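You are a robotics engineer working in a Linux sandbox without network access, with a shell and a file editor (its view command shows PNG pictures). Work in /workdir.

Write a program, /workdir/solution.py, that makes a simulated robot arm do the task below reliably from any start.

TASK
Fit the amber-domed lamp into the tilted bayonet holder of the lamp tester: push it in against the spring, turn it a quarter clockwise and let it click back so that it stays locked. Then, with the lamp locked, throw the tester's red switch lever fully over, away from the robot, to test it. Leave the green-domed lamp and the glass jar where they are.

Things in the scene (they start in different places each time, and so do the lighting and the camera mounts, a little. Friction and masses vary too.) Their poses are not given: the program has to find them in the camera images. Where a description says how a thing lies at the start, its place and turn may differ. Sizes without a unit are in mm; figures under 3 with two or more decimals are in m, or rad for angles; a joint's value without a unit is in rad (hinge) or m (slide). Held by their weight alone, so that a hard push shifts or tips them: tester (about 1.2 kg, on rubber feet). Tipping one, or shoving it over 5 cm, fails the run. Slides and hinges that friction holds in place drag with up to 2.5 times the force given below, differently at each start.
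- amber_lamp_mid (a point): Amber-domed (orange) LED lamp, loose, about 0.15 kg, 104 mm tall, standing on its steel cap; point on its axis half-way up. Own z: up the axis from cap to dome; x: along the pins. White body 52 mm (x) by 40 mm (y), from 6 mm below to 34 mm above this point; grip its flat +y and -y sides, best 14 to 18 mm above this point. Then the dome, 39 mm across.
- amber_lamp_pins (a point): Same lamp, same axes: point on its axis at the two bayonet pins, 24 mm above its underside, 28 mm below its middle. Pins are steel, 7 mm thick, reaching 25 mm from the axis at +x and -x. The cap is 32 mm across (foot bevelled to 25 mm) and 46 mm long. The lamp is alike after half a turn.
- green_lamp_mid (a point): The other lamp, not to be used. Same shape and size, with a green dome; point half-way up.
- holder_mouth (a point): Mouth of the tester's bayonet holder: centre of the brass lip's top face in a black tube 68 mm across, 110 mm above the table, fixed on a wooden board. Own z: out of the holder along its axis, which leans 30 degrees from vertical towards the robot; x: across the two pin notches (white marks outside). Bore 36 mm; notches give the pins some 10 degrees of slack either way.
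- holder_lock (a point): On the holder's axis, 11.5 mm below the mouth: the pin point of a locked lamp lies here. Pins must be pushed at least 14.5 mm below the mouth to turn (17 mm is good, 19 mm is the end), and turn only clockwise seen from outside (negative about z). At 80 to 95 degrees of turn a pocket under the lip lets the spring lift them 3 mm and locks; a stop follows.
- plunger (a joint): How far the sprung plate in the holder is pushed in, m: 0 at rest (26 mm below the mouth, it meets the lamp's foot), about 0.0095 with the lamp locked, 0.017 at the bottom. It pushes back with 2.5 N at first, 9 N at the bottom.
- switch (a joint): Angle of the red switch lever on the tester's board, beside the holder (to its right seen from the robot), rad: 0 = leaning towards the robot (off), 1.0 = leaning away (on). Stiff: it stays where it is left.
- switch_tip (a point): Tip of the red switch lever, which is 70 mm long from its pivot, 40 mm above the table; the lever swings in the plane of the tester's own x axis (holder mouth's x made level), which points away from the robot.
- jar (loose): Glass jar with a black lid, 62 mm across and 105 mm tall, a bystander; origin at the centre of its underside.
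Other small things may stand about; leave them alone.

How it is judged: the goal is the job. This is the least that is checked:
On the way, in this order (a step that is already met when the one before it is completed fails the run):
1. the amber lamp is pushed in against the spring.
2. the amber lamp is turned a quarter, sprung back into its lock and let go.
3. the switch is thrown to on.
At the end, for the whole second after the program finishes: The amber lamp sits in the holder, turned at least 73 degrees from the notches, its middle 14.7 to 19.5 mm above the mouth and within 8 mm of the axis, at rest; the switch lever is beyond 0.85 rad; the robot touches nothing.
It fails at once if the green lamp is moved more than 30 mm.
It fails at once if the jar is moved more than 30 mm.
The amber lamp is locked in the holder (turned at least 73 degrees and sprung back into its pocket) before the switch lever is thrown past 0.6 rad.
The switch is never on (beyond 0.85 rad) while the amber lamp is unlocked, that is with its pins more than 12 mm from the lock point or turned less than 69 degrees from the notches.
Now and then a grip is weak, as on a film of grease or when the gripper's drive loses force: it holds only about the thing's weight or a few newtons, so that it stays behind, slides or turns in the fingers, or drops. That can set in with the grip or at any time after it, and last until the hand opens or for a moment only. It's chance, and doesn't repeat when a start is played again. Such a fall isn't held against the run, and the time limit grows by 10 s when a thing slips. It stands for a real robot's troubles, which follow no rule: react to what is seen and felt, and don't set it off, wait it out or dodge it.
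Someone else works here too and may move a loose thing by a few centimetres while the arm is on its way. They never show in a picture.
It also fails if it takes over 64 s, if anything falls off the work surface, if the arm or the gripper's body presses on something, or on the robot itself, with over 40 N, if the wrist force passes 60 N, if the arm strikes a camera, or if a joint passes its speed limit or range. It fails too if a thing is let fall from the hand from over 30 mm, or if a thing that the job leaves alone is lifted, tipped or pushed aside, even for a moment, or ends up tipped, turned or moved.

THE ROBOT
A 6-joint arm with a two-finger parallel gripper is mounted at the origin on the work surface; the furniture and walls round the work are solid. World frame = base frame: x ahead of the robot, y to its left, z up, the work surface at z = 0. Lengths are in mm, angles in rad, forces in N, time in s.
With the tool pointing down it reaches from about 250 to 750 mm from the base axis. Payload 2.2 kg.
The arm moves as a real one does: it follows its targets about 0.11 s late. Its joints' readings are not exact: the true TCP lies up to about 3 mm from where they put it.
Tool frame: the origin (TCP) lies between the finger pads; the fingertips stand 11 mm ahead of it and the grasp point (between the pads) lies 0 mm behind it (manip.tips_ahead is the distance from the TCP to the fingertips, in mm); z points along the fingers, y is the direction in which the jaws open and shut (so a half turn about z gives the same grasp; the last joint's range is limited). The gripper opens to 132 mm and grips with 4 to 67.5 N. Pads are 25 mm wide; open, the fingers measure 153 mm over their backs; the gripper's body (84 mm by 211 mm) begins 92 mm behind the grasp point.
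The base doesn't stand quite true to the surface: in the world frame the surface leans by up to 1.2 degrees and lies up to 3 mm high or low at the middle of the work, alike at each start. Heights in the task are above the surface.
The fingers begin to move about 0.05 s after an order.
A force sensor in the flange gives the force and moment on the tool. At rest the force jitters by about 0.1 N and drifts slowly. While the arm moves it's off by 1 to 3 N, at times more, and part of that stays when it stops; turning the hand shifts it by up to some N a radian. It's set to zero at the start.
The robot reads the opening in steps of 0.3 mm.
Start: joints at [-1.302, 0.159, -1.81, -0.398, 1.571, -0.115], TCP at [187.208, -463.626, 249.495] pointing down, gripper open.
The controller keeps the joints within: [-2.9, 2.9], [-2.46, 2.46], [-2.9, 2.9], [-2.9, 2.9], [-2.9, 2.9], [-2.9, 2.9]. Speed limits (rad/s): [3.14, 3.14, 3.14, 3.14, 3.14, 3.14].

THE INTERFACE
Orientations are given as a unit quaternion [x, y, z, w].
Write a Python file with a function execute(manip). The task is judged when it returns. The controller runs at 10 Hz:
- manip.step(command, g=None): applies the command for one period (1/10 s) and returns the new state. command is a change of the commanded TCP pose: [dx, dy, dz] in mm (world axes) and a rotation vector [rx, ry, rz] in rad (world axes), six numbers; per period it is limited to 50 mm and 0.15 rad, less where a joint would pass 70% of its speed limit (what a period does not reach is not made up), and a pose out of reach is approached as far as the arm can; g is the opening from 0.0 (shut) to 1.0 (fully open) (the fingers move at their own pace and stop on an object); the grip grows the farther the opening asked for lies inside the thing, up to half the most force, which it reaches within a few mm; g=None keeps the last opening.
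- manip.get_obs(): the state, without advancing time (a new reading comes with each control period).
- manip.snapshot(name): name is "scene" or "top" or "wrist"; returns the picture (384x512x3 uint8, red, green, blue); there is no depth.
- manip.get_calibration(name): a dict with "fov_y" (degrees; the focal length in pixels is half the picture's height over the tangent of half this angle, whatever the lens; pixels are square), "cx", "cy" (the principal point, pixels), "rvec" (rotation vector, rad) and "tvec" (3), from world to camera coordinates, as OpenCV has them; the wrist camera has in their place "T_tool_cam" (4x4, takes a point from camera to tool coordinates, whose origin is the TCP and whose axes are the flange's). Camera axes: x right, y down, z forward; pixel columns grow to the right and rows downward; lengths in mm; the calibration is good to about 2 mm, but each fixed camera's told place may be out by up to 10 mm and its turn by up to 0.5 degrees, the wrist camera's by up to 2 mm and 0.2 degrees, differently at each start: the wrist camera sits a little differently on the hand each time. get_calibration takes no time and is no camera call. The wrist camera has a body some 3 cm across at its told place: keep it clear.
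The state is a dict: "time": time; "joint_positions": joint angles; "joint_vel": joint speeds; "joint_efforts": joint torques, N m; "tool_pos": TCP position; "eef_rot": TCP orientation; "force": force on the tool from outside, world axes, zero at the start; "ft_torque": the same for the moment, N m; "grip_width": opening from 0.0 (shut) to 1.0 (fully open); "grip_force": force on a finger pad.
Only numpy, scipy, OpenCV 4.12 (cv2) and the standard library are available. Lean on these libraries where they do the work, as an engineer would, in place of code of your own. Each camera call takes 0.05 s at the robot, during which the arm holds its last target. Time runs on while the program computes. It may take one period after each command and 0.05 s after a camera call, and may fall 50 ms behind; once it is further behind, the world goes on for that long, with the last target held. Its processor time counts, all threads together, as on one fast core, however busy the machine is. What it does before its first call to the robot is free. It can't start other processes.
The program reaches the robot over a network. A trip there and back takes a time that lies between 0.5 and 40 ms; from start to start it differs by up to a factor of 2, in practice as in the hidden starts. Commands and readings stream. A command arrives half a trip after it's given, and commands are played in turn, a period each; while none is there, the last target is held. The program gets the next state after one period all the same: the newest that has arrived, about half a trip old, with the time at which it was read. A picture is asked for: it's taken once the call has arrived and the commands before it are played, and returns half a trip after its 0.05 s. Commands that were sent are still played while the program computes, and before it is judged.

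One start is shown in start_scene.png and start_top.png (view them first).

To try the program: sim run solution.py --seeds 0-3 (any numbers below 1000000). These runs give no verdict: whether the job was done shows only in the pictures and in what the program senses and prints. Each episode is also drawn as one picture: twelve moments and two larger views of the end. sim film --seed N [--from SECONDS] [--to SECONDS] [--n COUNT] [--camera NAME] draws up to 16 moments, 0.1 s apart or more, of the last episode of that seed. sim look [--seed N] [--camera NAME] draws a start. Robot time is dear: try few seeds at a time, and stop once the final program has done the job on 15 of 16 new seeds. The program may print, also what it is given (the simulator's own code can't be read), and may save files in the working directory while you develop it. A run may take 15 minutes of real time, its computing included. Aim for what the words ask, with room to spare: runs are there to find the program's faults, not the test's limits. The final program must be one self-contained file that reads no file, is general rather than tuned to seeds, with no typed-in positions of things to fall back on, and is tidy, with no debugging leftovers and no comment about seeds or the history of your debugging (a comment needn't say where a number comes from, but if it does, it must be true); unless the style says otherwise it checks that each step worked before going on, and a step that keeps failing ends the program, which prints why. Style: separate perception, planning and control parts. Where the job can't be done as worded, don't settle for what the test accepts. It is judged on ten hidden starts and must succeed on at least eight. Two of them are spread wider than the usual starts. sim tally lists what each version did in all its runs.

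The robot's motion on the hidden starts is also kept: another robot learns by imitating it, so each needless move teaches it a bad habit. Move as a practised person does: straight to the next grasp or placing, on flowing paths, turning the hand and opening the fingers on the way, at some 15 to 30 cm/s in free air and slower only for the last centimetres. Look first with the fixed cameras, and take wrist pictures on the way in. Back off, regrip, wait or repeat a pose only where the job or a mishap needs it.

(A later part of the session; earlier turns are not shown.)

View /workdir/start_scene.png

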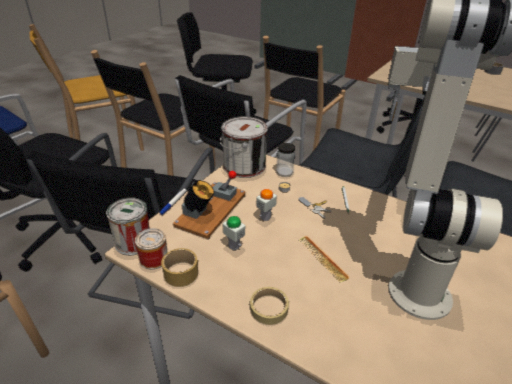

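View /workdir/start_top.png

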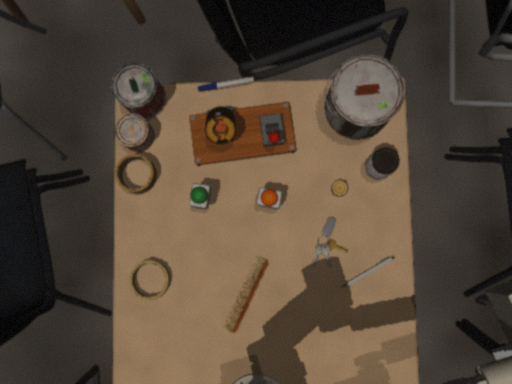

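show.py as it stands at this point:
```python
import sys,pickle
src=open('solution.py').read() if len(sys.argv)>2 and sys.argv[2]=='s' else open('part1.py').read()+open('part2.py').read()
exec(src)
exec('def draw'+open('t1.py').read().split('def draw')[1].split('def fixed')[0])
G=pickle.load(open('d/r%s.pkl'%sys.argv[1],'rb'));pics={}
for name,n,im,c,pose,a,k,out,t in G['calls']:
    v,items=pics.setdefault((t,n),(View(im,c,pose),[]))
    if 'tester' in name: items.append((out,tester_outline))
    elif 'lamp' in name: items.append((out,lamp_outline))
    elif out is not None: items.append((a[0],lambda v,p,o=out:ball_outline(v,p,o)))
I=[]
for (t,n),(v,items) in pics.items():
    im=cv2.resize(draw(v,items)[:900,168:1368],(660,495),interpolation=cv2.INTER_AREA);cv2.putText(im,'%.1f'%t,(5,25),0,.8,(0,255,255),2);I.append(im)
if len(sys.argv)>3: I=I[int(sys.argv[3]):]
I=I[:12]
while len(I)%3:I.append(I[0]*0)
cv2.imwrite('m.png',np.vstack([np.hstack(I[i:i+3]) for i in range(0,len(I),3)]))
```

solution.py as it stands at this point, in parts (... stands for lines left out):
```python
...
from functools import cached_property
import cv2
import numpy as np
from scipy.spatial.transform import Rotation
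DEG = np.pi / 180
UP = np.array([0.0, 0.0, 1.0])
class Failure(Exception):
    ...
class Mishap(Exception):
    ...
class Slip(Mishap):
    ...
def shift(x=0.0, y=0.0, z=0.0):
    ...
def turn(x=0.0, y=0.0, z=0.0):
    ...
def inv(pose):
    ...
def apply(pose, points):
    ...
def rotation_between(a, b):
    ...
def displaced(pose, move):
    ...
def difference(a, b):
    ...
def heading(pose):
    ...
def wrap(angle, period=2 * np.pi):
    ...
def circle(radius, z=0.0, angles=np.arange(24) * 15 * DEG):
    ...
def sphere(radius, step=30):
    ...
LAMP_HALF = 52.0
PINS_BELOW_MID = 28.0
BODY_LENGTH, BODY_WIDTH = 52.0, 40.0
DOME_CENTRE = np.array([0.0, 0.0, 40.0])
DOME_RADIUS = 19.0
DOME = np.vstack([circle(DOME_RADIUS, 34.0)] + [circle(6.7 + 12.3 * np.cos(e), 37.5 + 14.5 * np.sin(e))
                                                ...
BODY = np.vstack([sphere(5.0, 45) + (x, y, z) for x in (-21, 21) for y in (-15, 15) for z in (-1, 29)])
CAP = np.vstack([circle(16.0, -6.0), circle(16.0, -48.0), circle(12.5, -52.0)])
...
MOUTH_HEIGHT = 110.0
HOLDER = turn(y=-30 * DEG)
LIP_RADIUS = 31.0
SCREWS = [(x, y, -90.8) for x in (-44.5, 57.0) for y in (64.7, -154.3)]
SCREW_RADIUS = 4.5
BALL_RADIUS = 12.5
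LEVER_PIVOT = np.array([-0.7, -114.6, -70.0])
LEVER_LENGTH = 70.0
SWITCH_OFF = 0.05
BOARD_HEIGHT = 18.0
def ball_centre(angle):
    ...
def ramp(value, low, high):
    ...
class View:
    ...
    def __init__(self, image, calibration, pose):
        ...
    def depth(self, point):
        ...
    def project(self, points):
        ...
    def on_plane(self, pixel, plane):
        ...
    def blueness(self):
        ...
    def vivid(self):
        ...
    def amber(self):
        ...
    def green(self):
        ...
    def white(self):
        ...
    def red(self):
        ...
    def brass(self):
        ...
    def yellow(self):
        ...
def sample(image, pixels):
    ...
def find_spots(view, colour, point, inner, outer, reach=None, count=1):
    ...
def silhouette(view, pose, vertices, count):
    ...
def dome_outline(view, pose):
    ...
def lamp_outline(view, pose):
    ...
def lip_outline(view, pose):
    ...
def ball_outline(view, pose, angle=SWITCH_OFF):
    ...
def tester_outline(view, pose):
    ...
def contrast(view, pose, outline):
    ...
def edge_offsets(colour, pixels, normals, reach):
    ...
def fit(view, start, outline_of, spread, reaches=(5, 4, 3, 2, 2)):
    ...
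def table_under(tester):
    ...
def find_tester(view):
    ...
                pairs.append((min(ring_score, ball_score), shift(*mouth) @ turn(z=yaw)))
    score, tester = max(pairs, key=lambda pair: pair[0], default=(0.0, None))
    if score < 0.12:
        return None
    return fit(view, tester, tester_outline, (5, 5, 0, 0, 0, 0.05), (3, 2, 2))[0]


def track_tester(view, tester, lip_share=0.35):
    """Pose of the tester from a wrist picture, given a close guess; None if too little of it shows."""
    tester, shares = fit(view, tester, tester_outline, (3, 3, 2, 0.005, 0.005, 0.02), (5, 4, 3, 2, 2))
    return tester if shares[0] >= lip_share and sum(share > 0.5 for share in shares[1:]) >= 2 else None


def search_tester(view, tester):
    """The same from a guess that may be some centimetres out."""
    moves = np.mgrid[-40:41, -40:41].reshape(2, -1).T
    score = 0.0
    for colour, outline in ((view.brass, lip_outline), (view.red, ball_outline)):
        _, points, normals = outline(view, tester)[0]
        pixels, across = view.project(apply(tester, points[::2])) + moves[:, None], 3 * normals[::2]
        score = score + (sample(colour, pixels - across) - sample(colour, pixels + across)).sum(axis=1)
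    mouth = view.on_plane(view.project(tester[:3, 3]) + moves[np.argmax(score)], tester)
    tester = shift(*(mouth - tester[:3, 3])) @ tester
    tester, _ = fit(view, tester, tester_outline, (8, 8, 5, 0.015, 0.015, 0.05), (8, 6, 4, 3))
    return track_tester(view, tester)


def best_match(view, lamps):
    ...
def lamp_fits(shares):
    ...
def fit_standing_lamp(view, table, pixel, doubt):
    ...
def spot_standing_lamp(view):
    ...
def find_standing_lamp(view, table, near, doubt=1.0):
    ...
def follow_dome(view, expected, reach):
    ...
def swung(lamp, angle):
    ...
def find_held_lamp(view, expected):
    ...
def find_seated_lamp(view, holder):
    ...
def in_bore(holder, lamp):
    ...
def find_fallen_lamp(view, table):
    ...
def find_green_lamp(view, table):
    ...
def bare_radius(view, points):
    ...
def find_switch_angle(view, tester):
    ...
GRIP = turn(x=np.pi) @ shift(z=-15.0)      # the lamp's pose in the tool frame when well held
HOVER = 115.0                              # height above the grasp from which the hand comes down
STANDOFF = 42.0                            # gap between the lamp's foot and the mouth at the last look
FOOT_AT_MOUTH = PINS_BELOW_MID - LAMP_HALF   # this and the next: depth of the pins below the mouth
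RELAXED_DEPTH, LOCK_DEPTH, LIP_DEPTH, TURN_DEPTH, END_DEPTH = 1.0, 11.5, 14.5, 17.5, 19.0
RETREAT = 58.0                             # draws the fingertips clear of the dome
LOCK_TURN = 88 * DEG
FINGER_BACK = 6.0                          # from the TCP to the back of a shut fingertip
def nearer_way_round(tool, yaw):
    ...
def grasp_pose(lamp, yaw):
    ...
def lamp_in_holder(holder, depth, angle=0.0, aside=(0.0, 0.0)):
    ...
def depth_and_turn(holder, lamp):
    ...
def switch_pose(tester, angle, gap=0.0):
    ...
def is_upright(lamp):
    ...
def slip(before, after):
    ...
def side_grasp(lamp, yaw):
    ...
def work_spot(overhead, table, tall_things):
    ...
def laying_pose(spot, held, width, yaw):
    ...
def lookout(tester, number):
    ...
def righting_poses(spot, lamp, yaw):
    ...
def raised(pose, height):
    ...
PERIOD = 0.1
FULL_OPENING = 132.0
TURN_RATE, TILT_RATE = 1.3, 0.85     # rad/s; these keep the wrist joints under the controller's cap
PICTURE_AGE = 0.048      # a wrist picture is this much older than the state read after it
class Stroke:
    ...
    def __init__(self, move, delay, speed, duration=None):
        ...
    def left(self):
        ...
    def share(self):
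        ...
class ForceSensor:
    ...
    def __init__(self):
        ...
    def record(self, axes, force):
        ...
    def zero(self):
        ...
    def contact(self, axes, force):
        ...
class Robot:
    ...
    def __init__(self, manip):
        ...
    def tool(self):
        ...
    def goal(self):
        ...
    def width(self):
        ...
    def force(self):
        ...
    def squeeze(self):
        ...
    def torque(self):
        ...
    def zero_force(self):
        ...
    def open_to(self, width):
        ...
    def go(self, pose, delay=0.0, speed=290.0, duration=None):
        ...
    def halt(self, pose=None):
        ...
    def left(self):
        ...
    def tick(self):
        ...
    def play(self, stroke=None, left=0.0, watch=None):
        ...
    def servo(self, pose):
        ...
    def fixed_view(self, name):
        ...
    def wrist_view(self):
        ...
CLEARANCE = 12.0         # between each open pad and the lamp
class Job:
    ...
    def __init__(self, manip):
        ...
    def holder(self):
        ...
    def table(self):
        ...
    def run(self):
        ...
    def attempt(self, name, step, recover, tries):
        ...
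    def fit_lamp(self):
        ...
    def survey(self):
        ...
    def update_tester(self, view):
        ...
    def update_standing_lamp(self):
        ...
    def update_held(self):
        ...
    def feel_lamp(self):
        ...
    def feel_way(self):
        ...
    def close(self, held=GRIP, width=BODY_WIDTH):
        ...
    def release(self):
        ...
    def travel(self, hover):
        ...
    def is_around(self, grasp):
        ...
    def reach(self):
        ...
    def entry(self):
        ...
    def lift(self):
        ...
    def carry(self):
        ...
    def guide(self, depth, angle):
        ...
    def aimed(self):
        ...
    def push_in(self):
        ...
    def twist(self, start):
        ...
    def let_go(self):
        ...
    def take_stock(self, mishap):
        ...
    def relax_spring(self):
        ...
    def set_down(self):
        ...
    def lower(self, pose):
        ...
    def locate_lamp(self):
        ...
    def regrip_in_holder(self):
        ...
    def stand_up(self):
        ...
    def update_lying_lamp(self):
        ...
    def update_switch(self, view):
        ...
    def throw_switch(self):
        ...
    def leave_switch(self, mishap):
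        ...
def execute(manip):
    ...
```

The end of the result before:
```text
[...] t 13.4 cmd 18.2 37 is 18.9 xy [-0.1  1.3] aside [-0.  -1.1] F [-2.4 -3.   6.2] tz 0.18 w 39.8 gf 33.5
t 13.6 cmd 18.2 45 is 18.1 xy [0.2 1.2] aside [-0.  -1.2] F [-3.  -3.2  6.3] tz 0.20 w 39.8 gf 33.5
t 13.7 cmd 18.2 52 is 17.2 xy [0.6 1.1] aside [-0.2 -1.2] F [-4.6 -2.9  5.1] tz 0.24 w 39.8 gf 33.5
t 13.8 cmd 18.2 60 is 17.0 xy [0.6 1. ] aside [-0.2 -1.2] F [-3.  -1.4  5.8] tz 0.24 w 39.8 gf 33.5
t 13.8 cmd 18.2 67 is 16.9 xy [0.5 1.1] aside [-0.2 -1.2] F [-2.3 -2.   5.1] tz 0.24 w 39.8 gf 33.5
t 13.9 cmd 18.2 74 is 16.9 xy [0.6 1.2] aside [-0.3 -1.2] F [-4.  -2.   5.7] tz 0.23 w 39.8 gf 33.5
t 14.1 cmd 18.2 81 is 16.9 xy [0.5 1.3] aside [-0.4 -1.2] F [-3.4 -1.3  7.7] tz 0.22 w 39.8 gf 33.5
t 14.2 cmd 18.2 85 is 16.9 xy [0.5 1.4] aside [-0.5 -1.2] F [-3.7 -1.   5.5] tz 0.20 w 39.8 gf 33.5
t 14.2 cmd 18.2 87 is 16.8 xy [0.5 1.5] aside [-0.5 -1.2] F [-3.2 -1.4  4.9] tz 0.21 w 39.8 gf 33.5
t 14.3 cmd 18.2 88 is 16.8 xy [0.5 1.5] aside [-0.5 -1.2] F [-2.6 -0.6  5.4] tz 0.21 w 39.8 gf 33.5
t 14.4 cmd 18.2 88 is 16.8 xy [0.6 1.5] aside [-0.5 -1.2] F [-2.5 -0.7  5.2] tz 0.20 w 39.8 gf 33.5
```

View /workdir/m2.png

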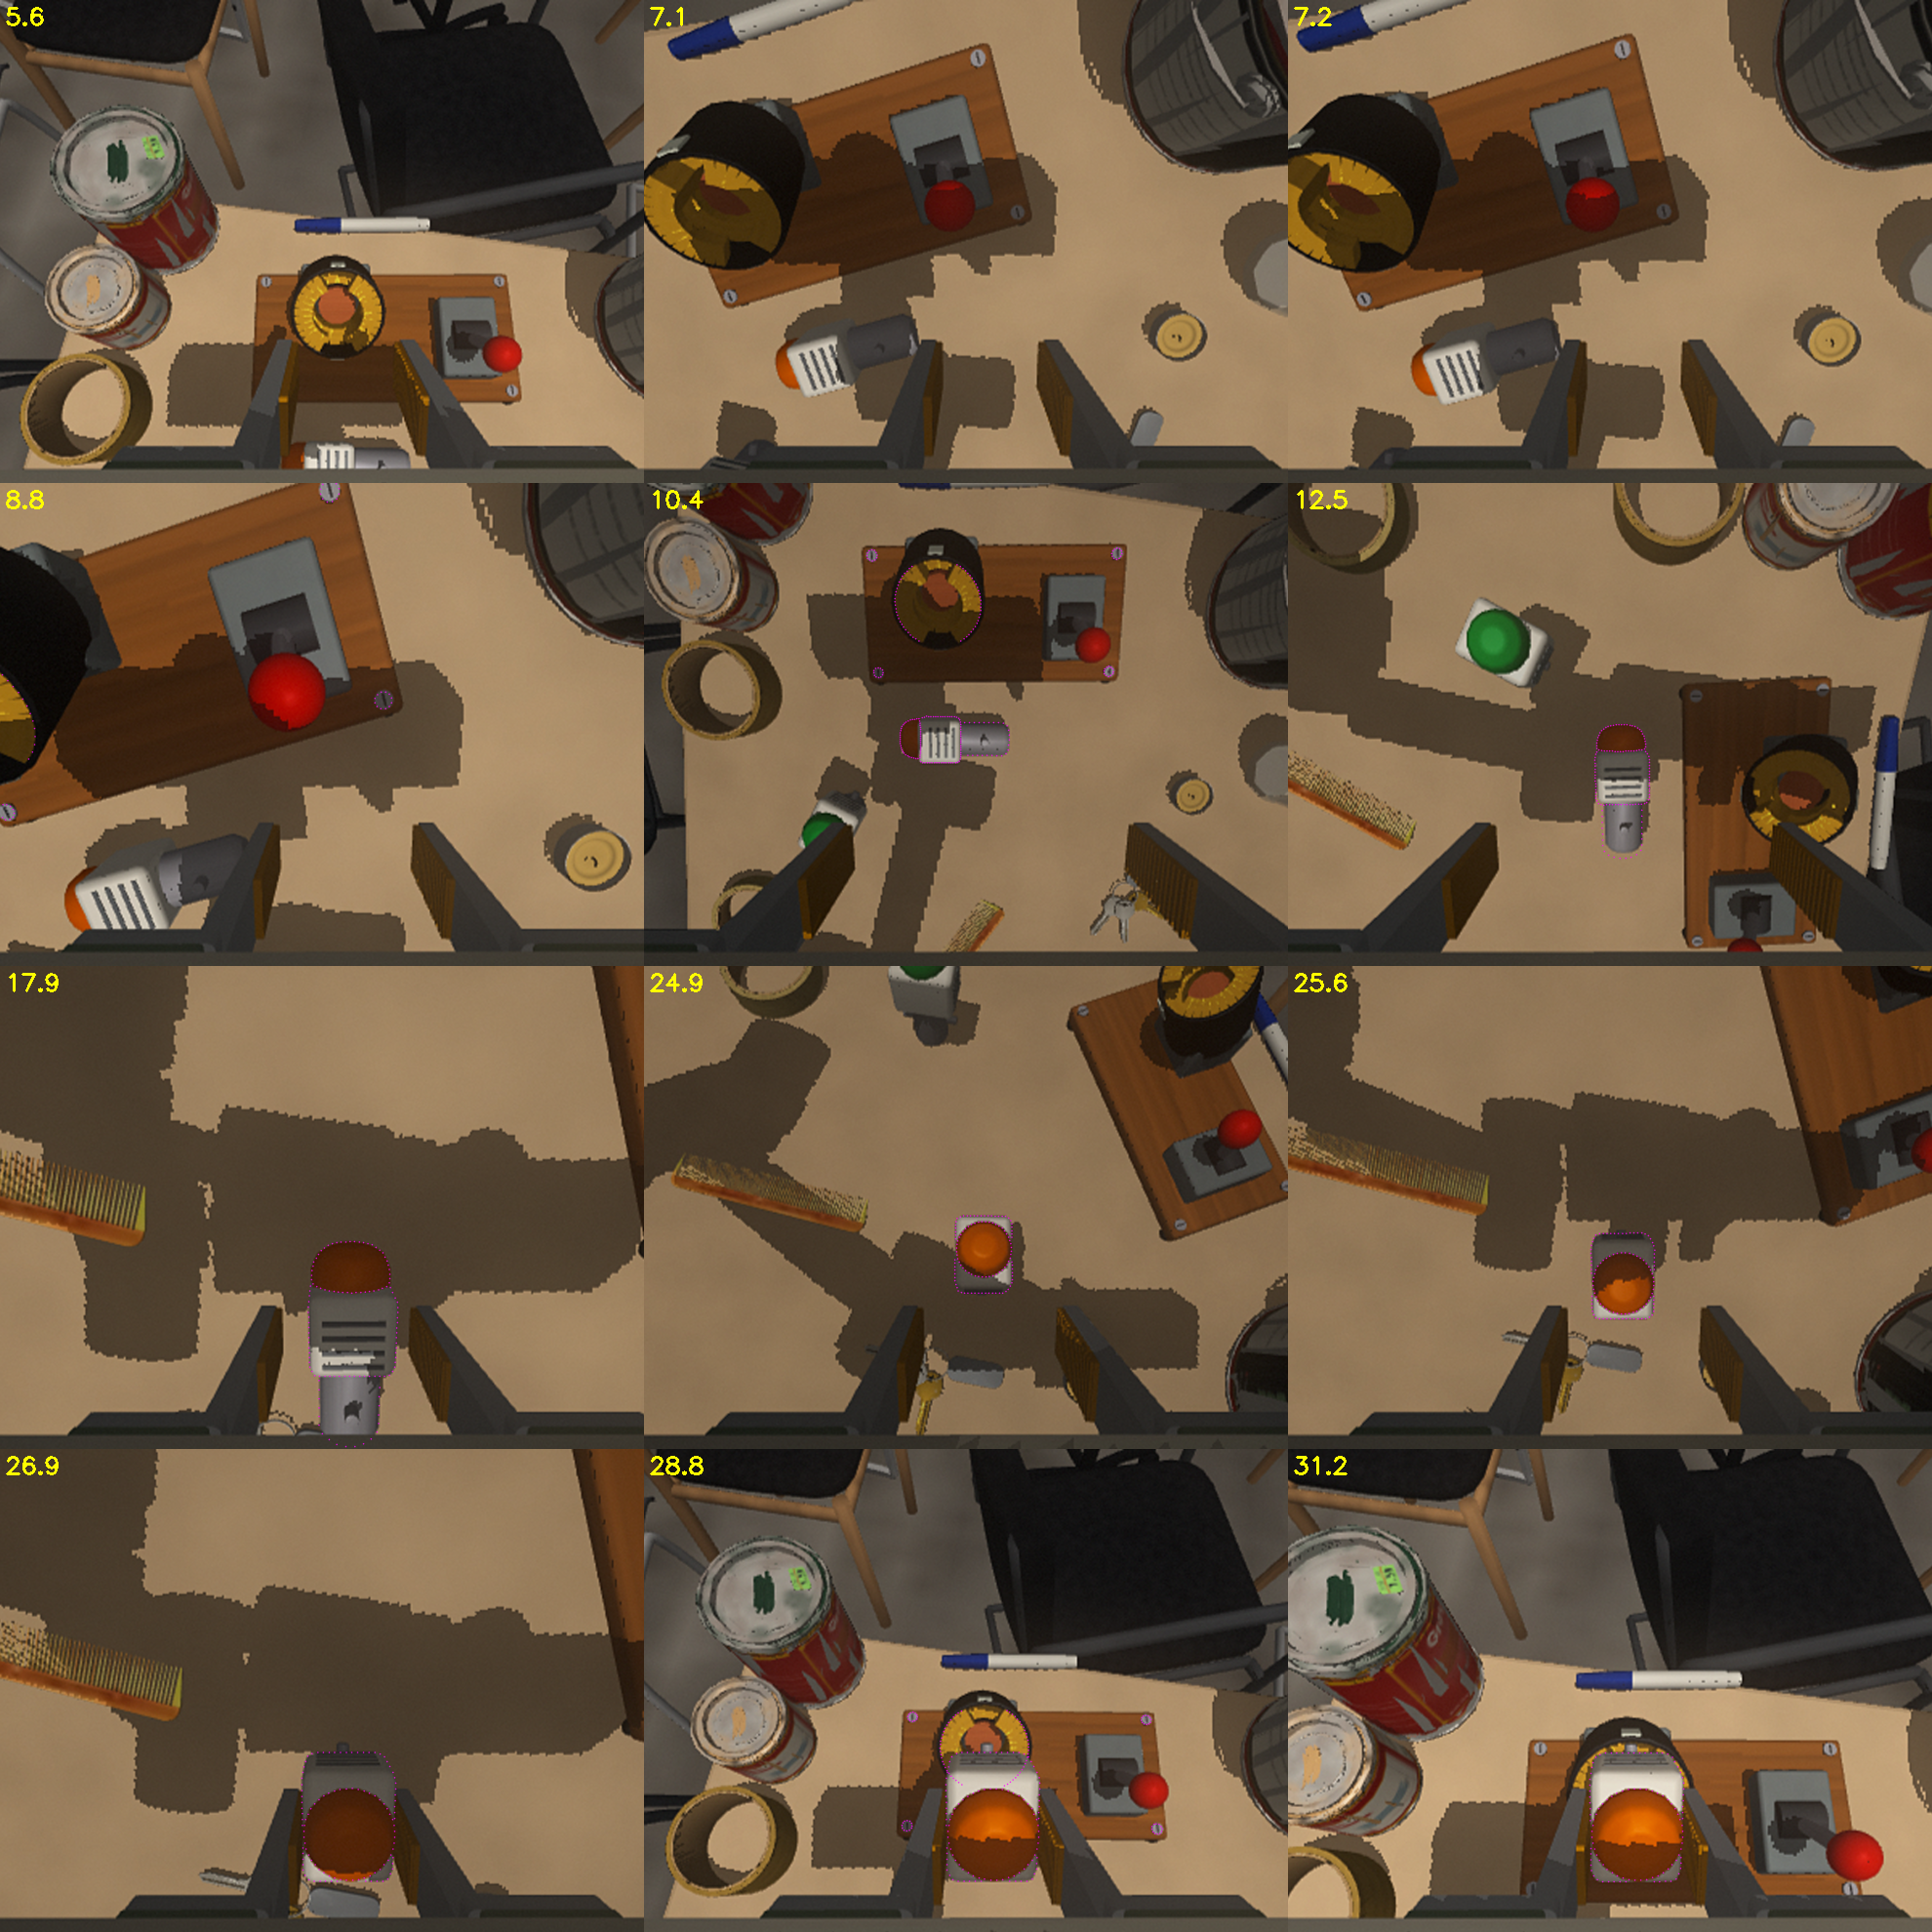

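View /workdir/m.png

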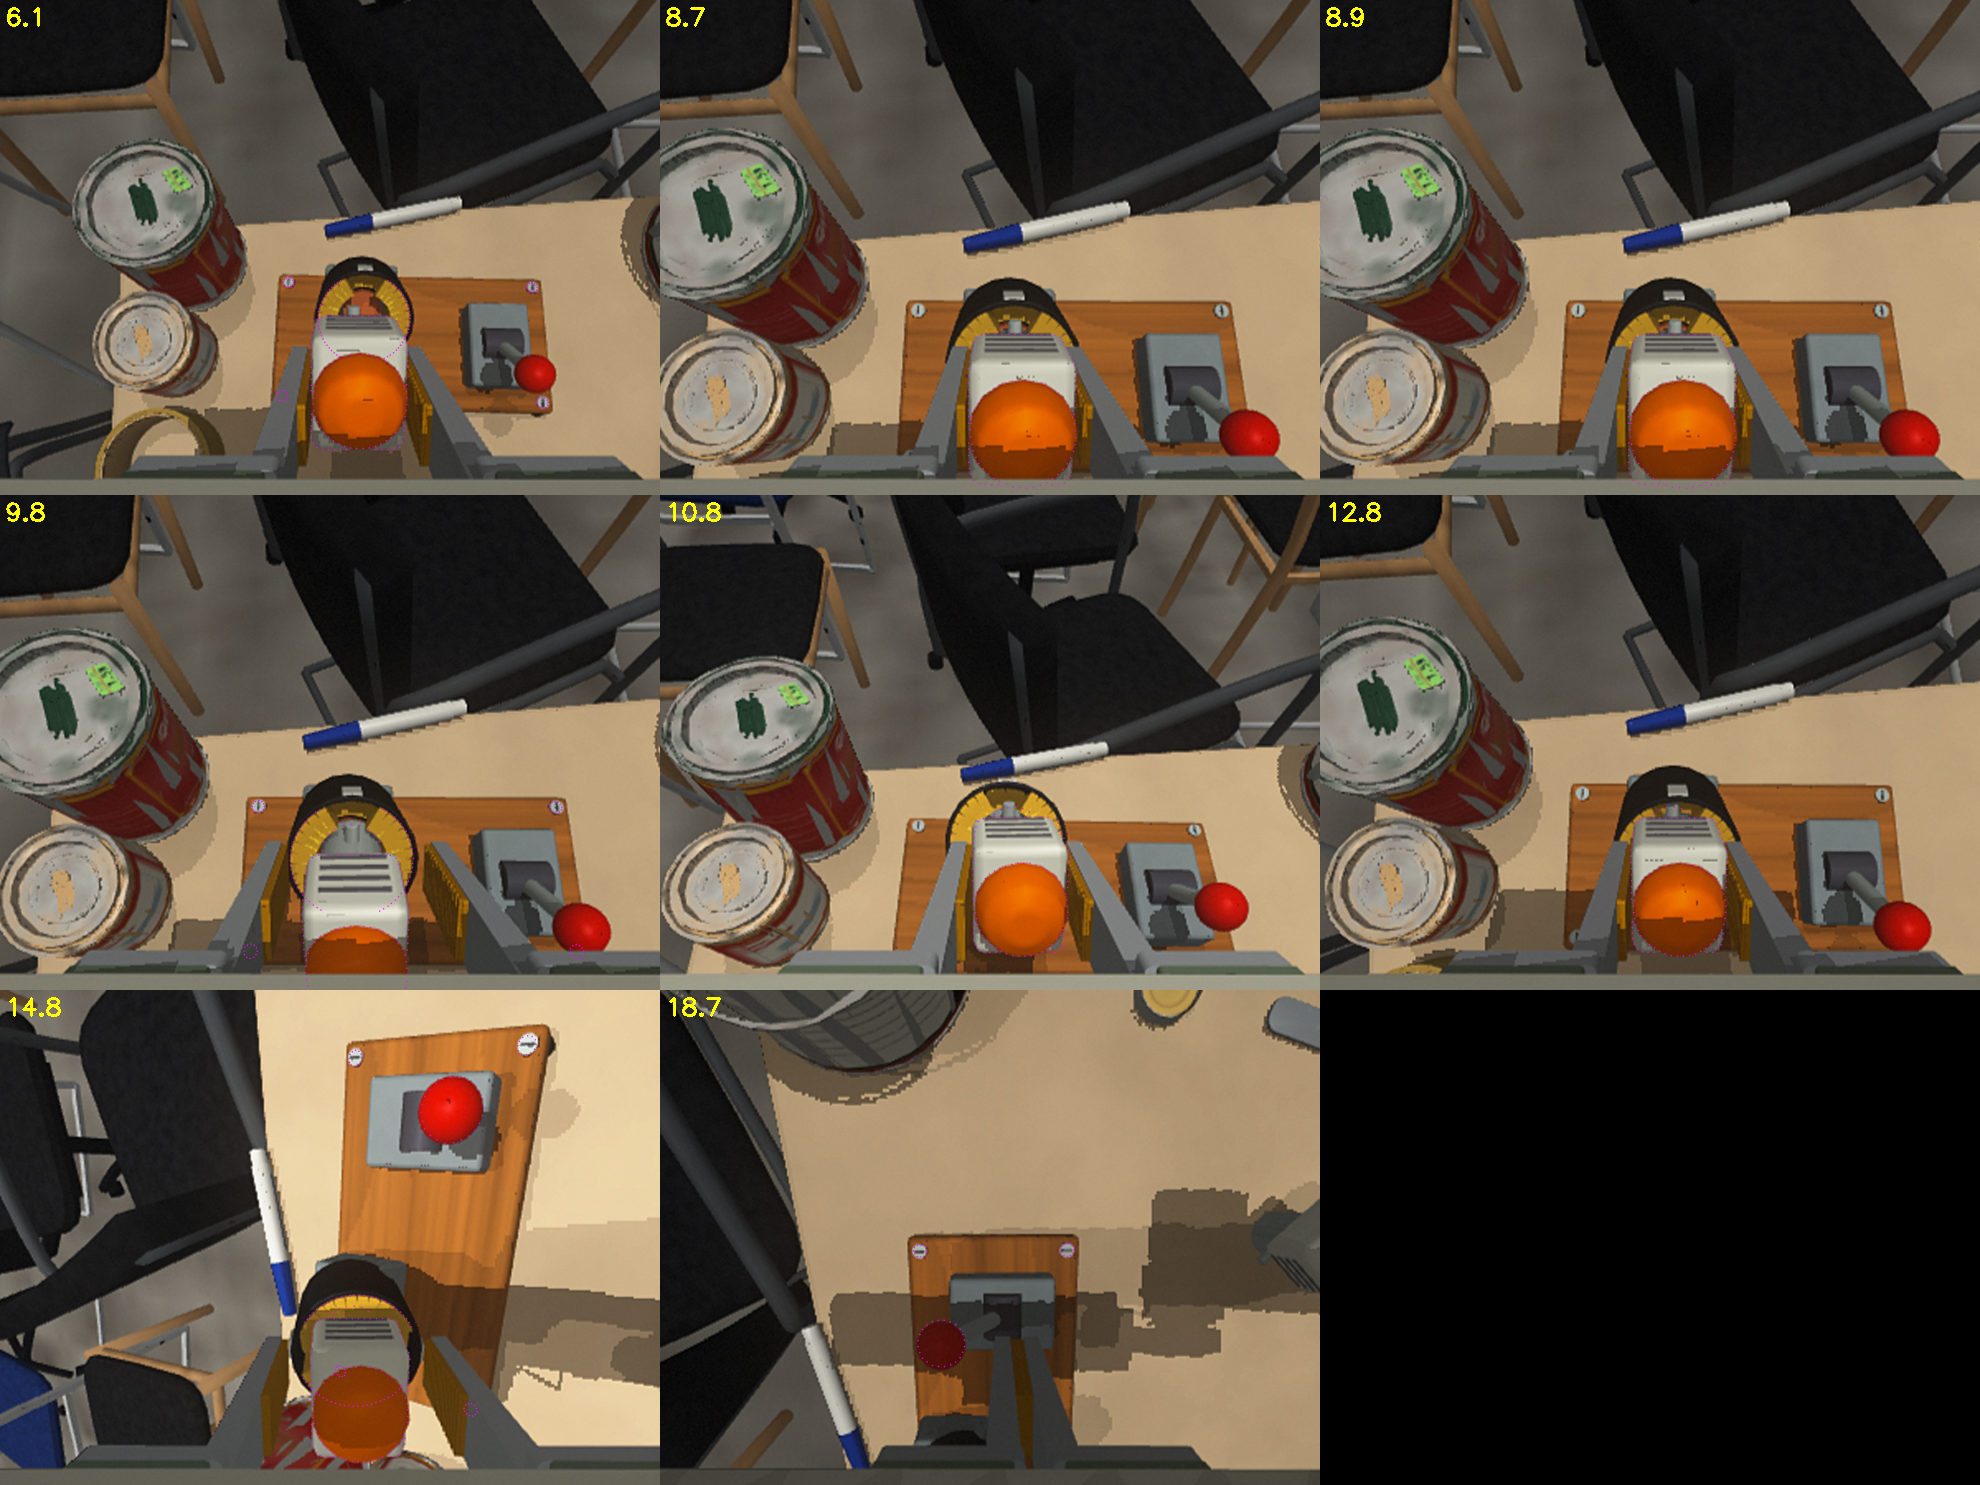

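```bash
cd /workdir; python3 - <<'E'
import pickle,numpy as np
for r in range(3,18):
  S=pickle.load(open('d/r%d.pkl'%r,'rb'))['steps']
  x=[(round(o['time'],1),round(o['grip_force'],1),round(o['grip_width']*132,1)) for c,g,o in S if g is not None and abs(g*132-32)<.1 and abs(o['grip_force']-33.6)>.5 and o['grip_width']*132<41]
  print(r,x[:14])
S=pickle.load(open('d/r15.pkl','rb'))['steps']
for c,g,o in S[34:54]:print(round(o['time'],2),c[:3].round(1),o['tool_pos'].round(1),round(o['grip_width']*132,1),round(o['grip_force'],1))
E
python3 show.py 15 s 3; cat > t5.py <<'E'
exec(open('solution.py').read());import pickle
I=[]
for r in (3,8,9,12,14,16,17,15):
  G=pickle.load(open('d/r%d.pkl'%r,'rb'));name,n,im,c,pose,a,k,T0,t=G['calls'][0];v=View(im,c,pose)
  T=[x[7] for x in G['calls'] if x[0]=='track_tester' and x[7] is not None][0];tb=table_under(T)
  image = cv2.GaussianBlur(np.dstack([v.r, v.g, v.b]), (0, 0), 1.0).clip(0, 255).astype(np.uint8);e=cv2.Canny(image,20,35);o=im[...,::-1].copy();o[e>0]=(255,0,0)
  sp=work_spot(v,tb,[T[:3,3],apply(T,ball_centre(0)),find_green_lamp(v,tb)]);cv2.circle(o,tuple(v.project(sp[:3,3]).astype(int)),25,(0,0,255),1);I.append(o[50:,90:440])
cv2.imwrite('m2.png',cv2.resize(np.vstack([np.hstack(I[:4]),np.hstack(I[4:])]),None,fx=1.4,fy=1.4))
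E
python3 t5.py
```

View /workdir/m2.png

View /workdir/m.png

View /workdir/pics/part_1_14.png

```text
3 []
4 []
5 [(4.2, 30.3, 39.8)]
6 [(4.5, 1.0, 40.7)]
7 [(3.4, 0.5, 40.7)]
8 []
9 [(4.2, 13.2, 39.8)]
10 []
11 []
12 [(3.3, 2.0, 40.7)]
13 [(3.5, 1.4, 40.7)]
14 []
15 []
16 [(10.7, 32.9, 40.4), (10.9, 32.8, 40.4), (11.0, 32.8, 40.4), (11.1, 32.9, 40.1), (11.2, 33.0, 40.1), (11.3, 33.0, 40.1), (11.4, 33.1, 40.1), (11.5, 33.1, 40.1), (11.7, 33.1, 40.1), (11.8, 33.1, 40.1), (11.9, 33.1, 40.1), (12.0, 33.1, 40.1), (12.1, 33.1, 40.1), (12.2, 33.1, 40.1)]
17 []
3.73 [ 0.   0.  -0.1] [383.9 174.2  71.6] 64.0 0.0
3.83 [0. 0. 0.] [383.9 174.5  69.2] 62.8 0.0
3.93 [0. 0. 0.] [383.9 174.9  68.6] 42.5 0.0
4.03 [0. 0. 0.] [384.1 175.1  68.5] 39.8 33.7
4.13 [0.  0.  3.1] [384.2 175.2  68.5] 40.1 2.0
4.23 [0.  0.  9.4] [382.8 174.8  67.9] 40.4 0.2
4.33 [ 0.   0.  15.6] [378.5 173.4  71.2] 40.4 0.4
4.52 [ -4.7  -1.9 -13.2] [381.  174.2  90.6] 40.4 0.1
4.7 [ 3.7 -0.1  0. ] [379.7 173.8  84.3] 40.4 0.1
4.8 [ 0.1 -0.   0. ] [380.8 173.9  82.6] 40.4 0.1
4.9 [ 0.   0.  -2.5] [381.9 173.8  82.2] 40.4 0.1
5.0 [ 0.   0.  -2.5] [382.7 173.9  81. ] 40.4 0.1
5.1 [ 0.   0.  -2.5] [382.2 173.7  78.2] 40.4 0.2
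5.2 [ 0.   0.  -2.5] [382.  173.6  75.4] 40.4 0.1
5.3 [-0.2  0.2  4.4] [381.8 173.5  73. ] 41.6 0.0
5.4 [0. 0. 0.] [381.7 173.5  72.9] 58.9 0.0
5.5 [0. 0. 0.] [381.3 173.4  73.7] 63.4 0.0
5.68 [ 0.1  0.3 -4.1] [381.2 173.3  75. ] 64.0 0.0
5.78 [ 0.1  0.3 -5. ] [382.4 174.   75.3] 64.0 0.0
5.88 [ 0.   0.  -0.2] [383.6 174.2  72.1] 64.0 0.0
```

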